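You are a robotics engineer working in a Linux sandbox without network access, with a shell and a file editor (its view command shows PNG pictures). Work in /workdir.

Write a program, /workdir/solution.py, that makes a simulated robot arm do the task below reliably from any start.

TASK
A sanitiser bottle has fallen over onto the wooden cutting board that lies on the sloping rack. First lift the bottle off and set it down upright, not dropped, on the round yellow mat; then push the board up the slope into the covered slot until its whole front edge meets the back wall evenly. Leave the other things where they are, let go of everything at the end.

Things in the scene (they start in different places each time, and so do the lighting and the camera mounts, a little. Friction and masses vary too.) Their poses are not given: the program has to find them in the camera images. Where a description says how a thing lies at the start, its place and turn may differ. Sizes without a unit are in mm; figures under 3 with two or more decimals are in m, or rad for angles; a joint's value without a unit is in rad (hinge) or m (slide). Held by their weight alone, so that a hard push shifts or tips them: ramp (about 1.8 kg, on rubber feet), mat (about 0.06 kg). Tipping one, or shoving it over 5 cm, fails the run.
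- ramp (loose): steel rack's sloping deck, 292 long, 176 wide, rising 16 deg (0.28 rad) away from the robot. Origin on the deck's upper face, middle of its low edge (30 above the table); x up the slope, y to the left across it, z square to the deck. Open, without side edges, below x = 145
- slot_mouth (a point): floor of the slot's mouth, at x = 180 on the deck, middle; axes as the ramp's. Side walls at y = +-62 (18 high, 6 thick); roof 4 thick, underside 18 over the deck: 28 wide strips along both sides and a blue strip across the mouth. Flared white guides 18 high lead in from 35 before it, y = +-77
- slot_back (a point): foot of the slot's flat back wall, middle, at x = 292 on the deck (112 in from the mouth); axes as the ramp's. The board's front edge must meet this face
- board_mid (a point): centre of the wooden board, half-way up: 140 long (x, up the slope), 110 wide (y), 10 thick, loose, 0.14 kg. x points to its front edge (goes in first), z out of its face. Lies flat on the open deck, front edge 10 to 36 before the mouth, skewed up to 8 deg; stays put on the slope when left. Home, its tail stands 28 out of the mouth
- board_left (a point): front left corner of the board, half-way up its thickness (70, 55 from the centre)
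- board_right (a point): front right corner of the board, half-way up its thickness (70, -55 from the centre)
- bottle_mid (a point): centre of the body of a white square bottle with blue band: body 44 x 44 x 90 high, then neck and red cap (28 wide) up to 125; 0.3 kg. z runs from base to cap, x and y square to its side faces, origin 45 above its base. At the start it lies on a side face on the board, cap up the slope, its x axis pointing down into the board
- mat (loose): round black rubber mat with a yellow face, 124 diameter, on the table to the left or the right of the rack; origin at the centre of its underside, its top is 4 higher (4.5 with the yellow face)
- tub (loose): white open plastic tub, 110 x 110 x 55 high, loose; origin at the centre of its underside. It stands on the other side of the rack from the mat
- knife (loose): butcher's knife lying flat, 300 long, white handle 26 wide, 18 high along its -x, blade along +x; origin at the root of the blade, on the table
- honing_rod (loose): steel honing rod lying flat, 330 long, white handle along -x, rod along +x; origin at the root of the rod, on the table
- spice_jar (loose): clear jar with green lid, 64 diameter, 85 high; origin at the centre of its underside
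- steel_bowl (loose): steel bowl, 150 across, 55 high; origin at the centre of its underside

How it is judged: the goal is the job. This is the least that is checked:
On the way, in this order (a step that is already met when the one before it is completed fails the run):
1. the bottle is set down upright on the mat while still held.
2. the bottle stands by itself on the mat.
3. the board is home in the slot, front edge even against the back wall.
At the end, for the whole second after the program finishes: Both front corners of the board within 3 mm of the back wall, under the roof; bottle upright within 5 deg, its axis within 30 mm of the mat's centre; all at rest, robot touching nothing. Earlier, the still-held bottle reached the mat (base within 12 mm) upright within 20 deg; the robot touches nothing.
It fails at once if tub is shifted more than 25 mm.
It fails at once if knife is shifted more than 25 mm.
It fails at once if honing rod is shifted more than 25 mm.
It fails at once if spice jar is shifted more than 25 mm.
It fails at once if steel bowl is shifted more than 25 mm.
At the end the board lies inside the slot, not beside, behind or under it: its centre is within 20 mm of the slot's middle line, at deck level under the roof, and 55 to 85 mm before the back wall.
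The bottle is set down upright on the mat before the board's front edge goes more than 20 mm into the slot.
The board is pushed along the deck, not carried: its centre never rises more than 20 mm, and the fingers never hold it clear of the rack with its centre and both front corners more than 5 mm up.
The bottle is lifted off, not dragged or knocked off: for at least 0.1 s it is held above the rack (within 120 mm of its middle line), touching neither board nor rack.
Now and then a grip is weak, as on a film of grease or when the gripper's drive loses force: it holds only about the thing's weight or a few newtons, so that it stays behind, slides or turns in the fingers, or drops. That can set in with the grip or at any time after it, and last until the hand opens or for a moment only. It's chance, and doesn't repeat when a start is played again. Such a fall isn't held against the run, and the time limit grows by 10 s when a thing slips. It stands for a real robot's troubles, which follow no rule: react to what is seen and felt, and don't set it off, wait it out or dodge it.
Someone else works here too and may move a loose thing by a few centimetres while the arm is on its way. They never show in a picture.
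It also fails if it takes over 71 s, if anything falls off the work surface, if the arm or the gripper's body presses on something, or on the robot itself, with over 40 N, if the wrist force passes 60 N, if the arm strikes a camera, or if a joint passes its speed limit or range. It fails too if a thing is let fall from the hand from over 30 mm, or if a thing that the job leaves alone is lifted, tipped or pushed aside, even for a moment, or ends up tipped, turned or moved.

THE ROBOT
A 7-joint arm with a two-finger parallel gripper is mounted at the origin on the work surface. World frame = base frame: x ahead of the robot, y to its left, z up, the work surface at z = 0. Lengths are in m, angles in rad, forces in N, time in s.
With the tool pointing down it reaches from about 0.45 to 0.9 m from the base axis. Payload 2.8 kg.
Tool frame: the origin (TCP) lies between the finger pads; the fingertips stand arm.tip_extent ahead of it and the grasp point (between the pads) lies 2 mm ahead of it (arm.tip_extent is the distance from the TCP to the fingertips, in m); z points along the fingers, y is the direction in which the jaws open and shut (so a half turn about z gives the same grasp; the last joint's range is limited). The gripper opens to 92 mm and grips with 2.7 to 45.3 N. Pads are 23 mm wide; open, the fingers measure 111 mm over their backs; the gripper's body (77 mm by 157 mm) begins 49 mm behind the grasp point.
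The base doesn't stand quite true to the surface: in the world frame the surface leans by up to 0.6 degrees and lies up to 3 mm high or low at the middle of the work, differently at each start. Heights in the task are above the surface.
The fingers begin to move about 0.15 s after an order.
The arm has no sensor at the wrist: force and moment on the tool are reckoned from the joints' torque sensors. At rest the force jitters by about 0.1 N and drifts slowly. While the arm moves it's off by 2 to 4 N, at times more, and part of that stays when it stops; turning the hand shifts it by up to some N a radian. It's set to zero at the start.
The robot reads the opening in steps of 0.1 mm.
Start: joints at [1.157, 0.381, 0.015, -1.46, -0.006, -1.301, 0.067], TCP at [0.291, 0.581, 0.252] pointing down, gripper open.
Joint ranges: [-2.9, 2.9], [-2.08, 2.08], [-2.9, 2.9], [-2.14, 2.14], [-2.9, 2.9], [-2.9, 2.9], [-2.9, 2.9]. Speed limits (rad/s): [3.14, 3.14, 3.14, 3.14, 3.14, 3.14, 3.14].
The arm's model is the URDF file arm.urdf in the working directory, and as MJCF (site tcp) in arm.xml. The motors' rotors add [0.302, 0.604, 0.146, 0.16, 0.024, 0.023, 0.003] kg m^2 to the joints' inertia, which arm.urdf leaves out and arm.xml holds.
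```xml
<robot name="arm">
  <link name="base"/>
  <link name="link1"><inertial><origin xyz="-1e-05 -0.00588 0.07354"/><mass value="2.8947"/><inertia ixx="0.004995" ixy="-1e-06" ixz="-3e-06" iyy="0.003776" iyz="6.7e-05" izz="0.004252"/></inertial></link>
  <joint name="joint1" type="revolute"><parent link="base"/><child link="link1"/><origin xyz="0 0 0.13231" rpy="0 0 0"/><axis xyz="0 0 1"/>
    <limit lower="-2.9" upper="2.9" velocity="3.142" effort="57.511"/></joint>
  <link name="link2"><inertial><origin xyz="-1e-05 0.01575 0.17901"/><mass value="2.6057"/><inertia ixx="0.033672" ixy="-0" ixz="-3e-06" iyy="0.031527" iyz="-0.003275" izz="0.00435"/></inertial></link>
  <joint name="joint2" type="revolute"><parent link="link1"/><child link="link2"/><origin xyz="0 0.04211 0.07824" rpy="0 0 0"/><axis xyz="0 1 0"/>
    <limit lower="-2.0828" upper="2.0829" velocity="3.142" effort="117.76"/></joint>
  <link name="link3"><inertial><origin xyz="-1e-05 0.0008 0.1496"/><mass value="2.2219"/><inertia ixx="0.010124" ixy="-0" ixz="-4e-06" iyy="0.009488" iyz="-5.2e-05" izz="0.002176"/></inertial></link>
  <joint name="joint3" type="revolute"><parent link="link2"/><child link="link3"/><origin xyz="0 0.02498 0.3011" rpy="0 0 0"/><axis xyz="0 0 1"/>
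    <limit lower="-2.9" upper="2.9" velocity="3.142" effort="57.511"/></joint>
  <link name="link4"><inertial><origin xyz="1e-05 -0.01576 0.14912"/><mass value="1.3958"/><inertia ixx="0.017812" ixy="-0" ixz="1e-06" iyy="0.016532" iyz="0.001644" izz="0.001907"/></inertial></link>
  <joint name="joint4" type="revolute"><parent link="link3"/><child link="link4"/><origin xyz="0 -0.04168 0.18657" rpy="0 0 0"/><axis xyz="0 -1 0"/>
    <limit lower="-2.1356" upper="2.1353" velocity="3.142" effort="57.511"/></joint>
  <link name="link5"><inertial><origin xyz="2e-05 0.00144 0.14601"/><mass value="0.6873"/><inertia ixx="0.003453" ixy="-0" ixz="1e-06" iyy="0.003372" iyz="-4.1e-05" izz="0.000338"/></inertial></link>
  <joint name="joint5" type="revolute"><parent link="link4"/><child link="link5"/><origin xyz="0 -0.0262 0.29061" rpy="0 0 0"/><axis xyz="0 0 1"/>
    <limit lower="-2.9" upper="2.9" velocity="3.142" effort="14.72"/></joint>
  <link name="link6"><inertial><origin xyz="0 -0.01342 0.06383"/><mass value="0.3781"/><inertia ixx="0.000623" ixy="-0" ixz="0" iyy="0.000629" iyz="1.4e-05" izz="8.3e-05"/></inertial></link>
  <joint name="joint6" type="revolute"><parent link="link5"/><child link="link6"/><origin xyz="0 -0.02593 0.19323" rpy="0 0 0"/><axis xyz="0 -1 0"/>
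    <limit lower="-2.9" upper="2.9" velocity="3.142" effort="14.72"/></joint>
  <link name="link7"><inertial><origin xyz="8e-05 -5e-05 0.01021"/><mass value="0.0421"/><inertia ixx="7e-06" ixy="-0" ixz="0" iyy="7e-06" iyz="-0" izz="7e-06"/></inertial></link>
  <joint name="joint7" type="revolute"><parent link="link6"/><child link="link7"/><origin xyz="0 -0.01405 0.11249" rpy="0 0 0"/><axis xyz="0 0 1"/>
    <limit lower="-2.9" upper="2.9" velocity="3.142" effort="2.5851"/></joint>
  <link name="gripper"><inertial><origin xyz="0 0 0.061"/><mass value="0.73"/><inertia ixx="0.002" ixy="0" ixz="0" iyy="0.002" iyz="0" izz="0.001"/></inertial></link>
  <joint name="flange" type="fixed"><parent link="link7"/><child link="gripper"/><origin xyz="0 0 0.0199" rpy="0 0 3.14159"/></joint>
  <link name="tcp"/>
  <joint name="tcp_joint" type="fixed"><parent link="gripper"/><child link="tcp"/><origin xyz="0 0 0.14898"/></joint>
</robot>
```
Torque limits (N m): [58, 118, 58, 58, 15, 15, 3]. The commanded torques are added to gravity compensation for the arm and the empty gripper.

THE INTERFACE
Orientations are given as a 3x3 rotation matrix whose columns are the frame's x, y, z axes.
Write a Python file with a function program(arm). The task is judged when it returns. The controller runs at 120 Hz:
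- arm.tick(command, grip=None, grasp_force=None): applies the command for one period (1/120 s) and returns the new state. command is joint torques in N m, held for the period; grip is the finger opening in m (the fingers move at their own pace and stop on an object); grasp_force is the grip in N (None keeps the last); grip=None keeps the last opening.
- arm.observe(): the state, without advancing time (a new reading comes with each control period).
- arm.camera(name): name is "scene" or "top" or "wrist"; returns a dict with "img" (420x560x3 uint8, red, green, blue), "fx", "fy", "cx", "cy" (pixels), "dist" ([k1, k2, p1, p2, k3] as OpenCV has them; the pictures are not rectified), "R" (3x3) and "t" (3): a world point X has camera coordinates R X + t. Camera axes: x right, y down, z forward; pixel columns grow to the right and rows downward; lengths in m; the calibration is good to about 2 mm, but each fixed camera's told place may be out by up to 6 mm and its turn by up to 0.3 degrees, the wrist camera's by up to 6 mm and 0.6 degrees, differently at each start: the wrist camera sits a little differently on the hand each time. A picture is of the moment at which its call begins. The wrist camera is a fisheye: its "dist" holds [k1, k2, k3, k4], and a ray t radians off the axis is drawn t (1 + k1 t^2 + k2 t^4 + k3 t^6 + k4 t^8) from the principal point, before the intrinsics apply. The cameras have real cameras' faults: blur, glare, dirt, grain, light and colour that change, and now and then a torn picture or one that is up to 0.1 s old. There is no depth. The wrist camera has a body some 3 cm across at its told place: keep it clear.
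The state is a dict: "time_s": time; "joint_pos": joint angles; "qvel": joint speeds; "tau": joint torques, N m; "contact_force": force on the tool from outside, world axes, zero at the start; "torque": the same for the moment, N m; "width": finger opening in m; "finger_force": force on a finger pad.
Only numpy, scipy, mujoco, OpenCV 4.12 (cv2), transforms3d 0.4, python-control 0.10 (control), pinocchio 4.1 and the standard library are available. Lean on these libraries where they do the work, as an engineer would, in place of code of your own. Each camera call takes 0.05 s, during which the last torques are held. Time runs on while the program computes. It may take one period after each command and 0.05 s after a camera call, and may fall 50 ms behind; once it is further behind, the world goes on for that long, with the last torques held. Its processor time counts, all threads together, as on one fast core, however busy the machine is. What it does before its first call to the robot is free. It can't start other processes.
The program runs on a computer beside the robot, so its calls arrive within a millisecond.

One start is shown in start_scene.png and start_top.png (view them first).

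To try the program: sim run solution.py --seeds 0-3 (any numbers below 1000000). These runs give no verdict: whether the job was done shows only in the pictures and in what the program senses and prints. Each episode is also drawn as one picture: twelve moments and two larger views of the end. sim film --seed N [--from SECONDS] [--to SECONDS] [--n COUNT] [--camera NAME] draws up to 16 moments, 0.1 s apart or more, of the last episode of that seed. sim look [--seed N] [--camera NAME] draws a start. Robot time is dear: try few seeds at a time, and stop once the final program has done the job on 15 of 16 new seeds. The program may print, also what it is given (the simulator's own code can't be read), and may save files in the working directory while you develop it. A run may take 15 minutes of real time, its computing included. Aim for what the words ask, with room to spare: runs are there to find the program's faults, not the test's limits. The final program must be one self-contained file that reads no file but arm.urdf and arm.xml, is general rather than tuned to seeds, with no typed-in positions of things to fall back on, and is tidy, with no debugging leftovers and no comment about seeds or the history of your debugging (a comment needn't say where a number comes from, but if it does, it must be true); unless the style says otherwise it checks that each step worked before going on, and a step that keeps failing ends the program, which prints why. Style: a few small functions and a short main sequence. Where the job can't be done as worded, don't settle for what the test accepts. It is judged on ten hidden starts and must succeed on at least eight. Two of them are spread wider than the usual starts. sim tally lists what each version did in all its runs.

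```bash
cd /workdir; ls -la; cat arm.xml; sim --help; nproc
```

View /workdir/start_scene.png

View /workdir/start_top.png

```text
total 584
drwxr-xr-x  3 agent agent   4096 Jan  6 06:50 .
drwxr-xr-x 23 root  root    4096 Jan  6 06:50 ..
-rw-r--r--  1 agent agent   3458 Jan  1  1970 arm.urdf
-rw-r--r--  1 agent agent   2398 Jan  1  1970 arm.xml
drwxr-xr-x  2 agent agent   4096 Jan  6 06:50 pics
-rw-r--r--  1 agent agent 384065 Jan  1  1970 start_scene.png
-rw-r--r--  1 agent agent 189781 Jan  1  1970 start_top.png
<mujoco model="arm">
  <compiler angle="radian" eulerseq="XYZ"/>
  <worldbody>
    <body name="link1" pos="0 0 0.13231" euler="0 0 0">
      <joint name="joint1" axis="0 0 1" range="-2.9 2.9" armature="0.302"/>
      <inertial pos="-1e-05 -0.00588 0.07354" mass="2.8947" fullinertia="0.004995 0.003776 0.004252 -1e-06 -3e-06 6.7e-05"/>
      <body name="link2" pos="0 0.04211 0.07824" euler="0 0 0">
        <joint name="joint2" axis="0 1 0" range="-2.0828 2.0829" armature="0.604"/>
        <inertial pos="-1e-05 0.01575 0.17901" mass="2.6057" fullinertia="0.033672 0.031527 0.00435 -0 -3e-06 -0.003275"/>
        <body name="link3" pos="0 0.02498 0.3011" euler="0 0 0">
          <joint name="joint3" axis="0 0 1" range="-2.9 2.9" armature="0.146"/>
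          <inertial pos="-1e-05 0.0008 0.1496" mass="2.2219" fullinertia="0.010124 0.009488 0.002176 -0 -4e-06 -5.2e-05"/>
          <body name="link4" pos="0 -0.04168 0.18657" euler="0 0 0">
            <joint name="joint4" axis="0 -1 0" range="-2.1356 2.1353" armature="0.16"/>
            <inertial pos="1e-05 -0.01576 0.14912" mass="1.3958" fullinertia="0.017812 0.016532 0.001907 -0 1e-06 0.001644"/>
            <body name="link5" pos="0 -0.0262 0.29061" euler="0 0 0">
              <joint name="joint5" axis="0 0 1" range="-2.9 2.9" armature="0.024"/>
              <inertial pos="2e-05 0.00144 0.14601" mass="0.6873" fullinertia="0.003453 0.003372 0.000338 -0 1e-06 -4.1e-05"/>
              <body name="link6" pos="0 -0.02593 0.19323" euler="0 0 0">
                <joint name="joint6" axis="0 -1 0" range="-2.9 2.9" armature="0.0235"/>
                <inertial pos="0 -0.01342 0.06383" mass="0.3781" fullinertia="0.000623 0.000629 8.3e-05 -0 0 1.4e-05"/>
                <body name="link7" pos="0 -0.01405 0.11249" euler="0 0 0">
                  <joint name="joint7" axis="0 0 1" range="-2.9 2.9" armature="0.00266"/>
                  <inertial pos="8e-05 -5e-05 0.01021" mass="0.0421" fullinertia="7e-06 7e-06 7e-06 -0 0 -0"/>
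                  <body name="gripper" pos="0 0 0.0199" euler="0 0 3.14159">
                    <inertial pos="0 0 0.061" mass="0.73" diaginertia="0.002 0.002 0.001"/>
                    <site name="tcp" pos="0 0 0.14898"/>
                  </body>
                </body>
              </body>
            </body>
          </body>
        </body>
      </body>
    </body>
  </worldbody>
</mujoco>usage: sim [-h] {run,look,film,tally} ...

positional arguments:
  {run,look,film,tally}

options:
  -h, --help            show this help message and exit
4
```

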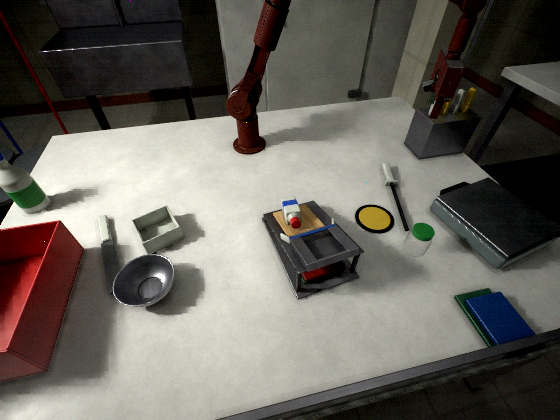

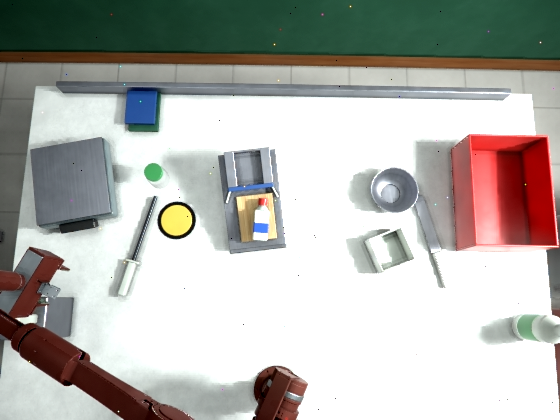

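```bash
cd /workdir; for c in run look film tally; do sim $c --help; done; ls pics; sim look --seed 1; sim look --seed 1 --camera wrist; ls pics; python -c "import mujoco,sys; print(mujoco.__version__, sys.version)"; python -c "import matplotlib"
```

```text
usage: sim run [-h] [--seeds SEEDS] [--film] program

positional arguments:
  program

options:
  -h, --help     show this help message and exit
  --seeds SEEDS
  --film
usage: sim look [-h] [--seed SEED] [--camera CAMERA]

options:
  -h, --help       show this help message and exit
  --seed SEED
  --camera CAMERA
usage: sim film [-h] [--seed SEED] [--from START] [--to STOP] [--n N]
                [--camera CAMERA]

options:
  -h, --help       show this help message and exit
  --seed SEED
  --from START
  --to STOP
  --n N
  --camera CAMERA
usage: sim tally [-h] [program]

positional arguments:
  program

options:
  -h, --help  show this help message and exit
picture: /workdir/pics/look_1.png
picture: /workdir/pics/look_2.png
look_1.png
look_2.png
3.10.0 3.13.15 (main, Aug  5 2026, 12:25:43) [GCC 15.3.0]
```

View /workdir/pics/look_1.png

View /workdir/pics/look_2.png

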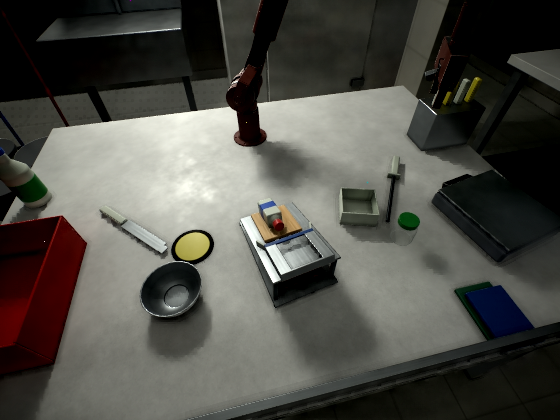

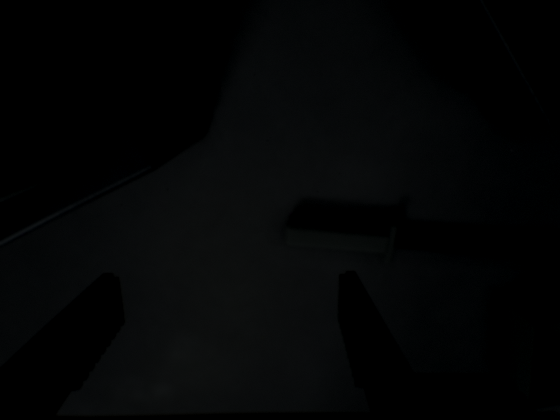

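```bash
cd /workdir; mkdir -p dev data; cat > dev/grab.py <<'E'
import numpy as np, pickle, os, time
def program(arm):
    s=arm.observe(); print(s); print([a for a in dir(arm) if not a.startswith('_')], arm.tip_extent)
    d={'s':s}
    for n in ('top','scene','wrist'):
        c=arm.camera(n); d[n]=c
        print(n,{k:np.round(v,4).tolist() for k,v in c.items() if k!='img'}, -np.array(c['R']).T@c['t'])
    d['more']=[arm.camera(n) for n in ('top','wrist','top','wrist')]
    print(arm.observe())
    pickle.dump(d,open('/workdir/data/start_%d.pkl'%len(os.listdir('/workdir/data')),'wb'))
E
time sim run dev/grab.py --seeds 0-1; ls data
```

```bash
cd /workdir; for s in 2 3 4 5 6 7 8 9 10 11 12 13; do sim look --seed $s --camera top; done; ls pics
```

```text
seed 0: ran (1.65 s)
  peaks (forces smoothed over 0.04 s; joint_speed as a share of its limit): {'wrist_N': 0.38, 'joint_speed': 0.02}
  printed:
    {'time_s': 0.0, 'joint_pos': array([ 1.15765806,  0.38366616,  0.01771003, -1.46253802, -0.0030978 ,
           -1.29830508,  0.06826763]), 'qvel': array([-2.81646593e-03, -1.16535497e-03, -2.31817483e-03, -9.26256280e-05,
            1.32491418e-03,  4.31473733e-03,  4.26464293e-04]), 'tau': array([-5.23597310e-02, -2.10920369e+01, -1.11459024e+00,  9.74383573e+00,
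           -5.40335246e-01, -3.75279381e-02,  1.03707852e-02]), 'contact_force': array([0., 0., 0.]), 'torque': array([-0.00362188, -0.00234277, -0.00544788]), 'finger_force': 0.0, 'width': 0.09165}
    ['IKError', 'camera', 'observe', 'tick', 'tip_extent'] 0.014
    top {'fx': 412.7375, 'fy': 412.7375, 'cx': 267.425, 'cy': 230.4125, 'dist': [-0.0166, 0.0, 0.0, 0.0, 0.0], 'R': [[0.0109, -0.9999, -0.0047], [-0.9832, -0.0099, -0.1825], [0.1824, 0.0066, -0.9832]], 't': [0.0198, 0.4967, 1.2341]} [0.26294275 0.01661739 1.30408283]
    scene {'fx': 290.6556, 'fy': 290.6556, 'cx': 279.5, 'cy': 209.5, 'dist': [0.001, -0.0002, 0.0, 0.0, 0.0], 'R': [[0.2175, 0.976, 0.0117], [0.6991, -0.1474, -0.6996], [-0.6811, 0.1604, -0.7144]], 't': [-0.1254, -0.2715, 1.2551]} [ 1.07192631 -0.11890594  0.7082116 ]
    wrist {'fx': 370.475, 'fy': 371.4083, 'cx': 279.5, 'cy': 209.5, 'dist': [0.37, 1.0895, -2.0858, 0.9109], 'R': [[0.8946, -0.4469, -0.0032], [-0.4231, -0.8493, 0.3158], [-0.1438, -0.2811, -0.9488]], 't': [-0.0136, 0.5769, 0.591]} [0.34125002 0.649981   0.37858897]
    {'time_s': 0.35, 'joint_pos': array([ 1.15844601,  0.38365294,  0.01765658, -1.46248163, -0.00310546,
           -1.29824918,  0.06823679]), 'qvel': array([ 8.24668612e-07, -1.90097303e-03, -2.93116037e-04,  5.57760697e-04,
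           -2.37061153e-04,  2.61703746e-04,  3.51119092e-03]), 'tau': array([ -0.17379629, -21.475087  ,  -0.87878552,  10.97984761,
            -0.49561934,   0.57125211,   0.09334299]), 'contact_force': array([-0.82419863, -1.5559672 , -0.05823002]), 'torque': array([-0.28443143,  0.14672396,  0.08224584]), 'finger_force': 0.0, 'width': 0.09165}
seed 1: ran (1.65 s)
  peaks (forces smoothed over 0.04 s; joint_speed as a share of its limit): {'wrist_N': 0.57, 'joint_speed': 0.02}
  printed:
    {'time_s': 0.0, 'joint_pos': array([ 1.15895183,  0.38366302,  0.01765982, -1.4625186 , -0.00314662,
           -1.29826364,  0.06823727]), 'qvel': array([-0.00240735, -0.00012495,  0.00301858,  0.00232125,  0.00167822,
            0.00218193,  0.0012287 ]), 'tau': array([-2.24079238e-01, -2.08755566e+01, -1.12933123e+00,  9.77032156e+00,
           -5.24749785e-01, -6.01597802e-03,  1.01385046e-02]), 'contact_force': array([0., 0., 0.]), 'torque': array([ 0.00537603, -0.0123001 ,  0.00363911]), 'finger_force': 0.0, 'width': 0.09165}
    ['IKError', 'camera', 'observe', 'tick', 'tip_extent'] 0.014
    top {'fx': 412.7375, 'fy': 412.7375, 'cx': 267.425, 'cy': 230.4125, 'dist': [-0.0166, 0.0, 0.0, 0.0, 0.0], 'R': [[0.0143, -0.9996, 0.0257], [-0.9836, -0.0187, -0.1794], [0.1798, -0.0227, -0.9834]], 't': [0.0084, 0.4996, 1.2157]} [0.27270652 0.04525471 1.2850085 ]
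    scene {'fx': 290.6556, 'fy': 290.6556, 'cx': 279.5, 'cy': 209.5, 'dist': [0.001, -0.0002, 0.0, 0.0, 0.0], 'R': [[0.2146, 0.9766, -0.015], [0.7223, -0.169, -0.6707], [-0.6575, 0.1331, -0.7416]], 't': [-0.1257, -0.3119, 1.2313]} [ 1.06178792 -0.09382723  0.70211578]
    wrist {'fx': 370.475, 'fy': 371.4083, 'cx': 279.5, 'cy': 209.5, 'dist': [0.37, 1.0895, -2.0858, 0.9109], 'R': [[0.895, -0.446, -0.0031], [-0.4223, -0.8497, 0.3157], [-0.1435, -0.2813, -0.9488]], 't': [-0.0137, 0.5769, 0.591]} [0.340674   0.65028229 0.37862821]
    {'time_s': 0.35, 'joint_pos': array([ 1.15901142,  0.38363193,  0.01764425, -1.46247995, -0.00314675,
           -1.29826401,  0.06820449]), 'qvel': array([-9.13592561e-04,  5.35167554e-04,  3.69566270e-05,  9.09586047e-04,
           -1.77788912e-03,  1.61548935e-04, -2.01862026e-03]), 'tau': array([ -0.50581231, -21.4662914 ,  -1.28980492,   9.71169444,
            -0.45547082,  -0.22025383,   0.06669791]), 'contact_force': array([0.13811635, 1.23288326, 0.0823182 ]), 'torque': array([ 0.01131322, -0.00949643,  0.05769498]), 'finger_force': 0.0, 'width': 0.09165}
2 run
start_0.pkl
start_1.pkl

real	0m25.098s
user	0m0.063s
sys	0m0.094s
```

```text
picture: /workdir/pics/look_3.png
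picture: /workdir/pics/look_4.png
picture: /workdir/pics/look_5.png
picture: /workdir/pics/look_6.png
picture: /workdir/pics/look_7.png
picture: /workdir/pics/look_8.png
picture: /workdir/pics/look_9.png
picture: /workdir/pics/look_10.png
picture: /workdir/pics/look_11.png
picture: /workdir/pics/look_12.png
picture: /workdir/pics/look_13.png
picture: /workdir/pics/look_14.png
look_1.png
look_10.png
look_11.png
look_12.png
look_13.png
look_14.png
look_2.png
look_3.png
look_4.png
look_5.png
look_6.png
look_7.png
look_8.png
look_9.png
```

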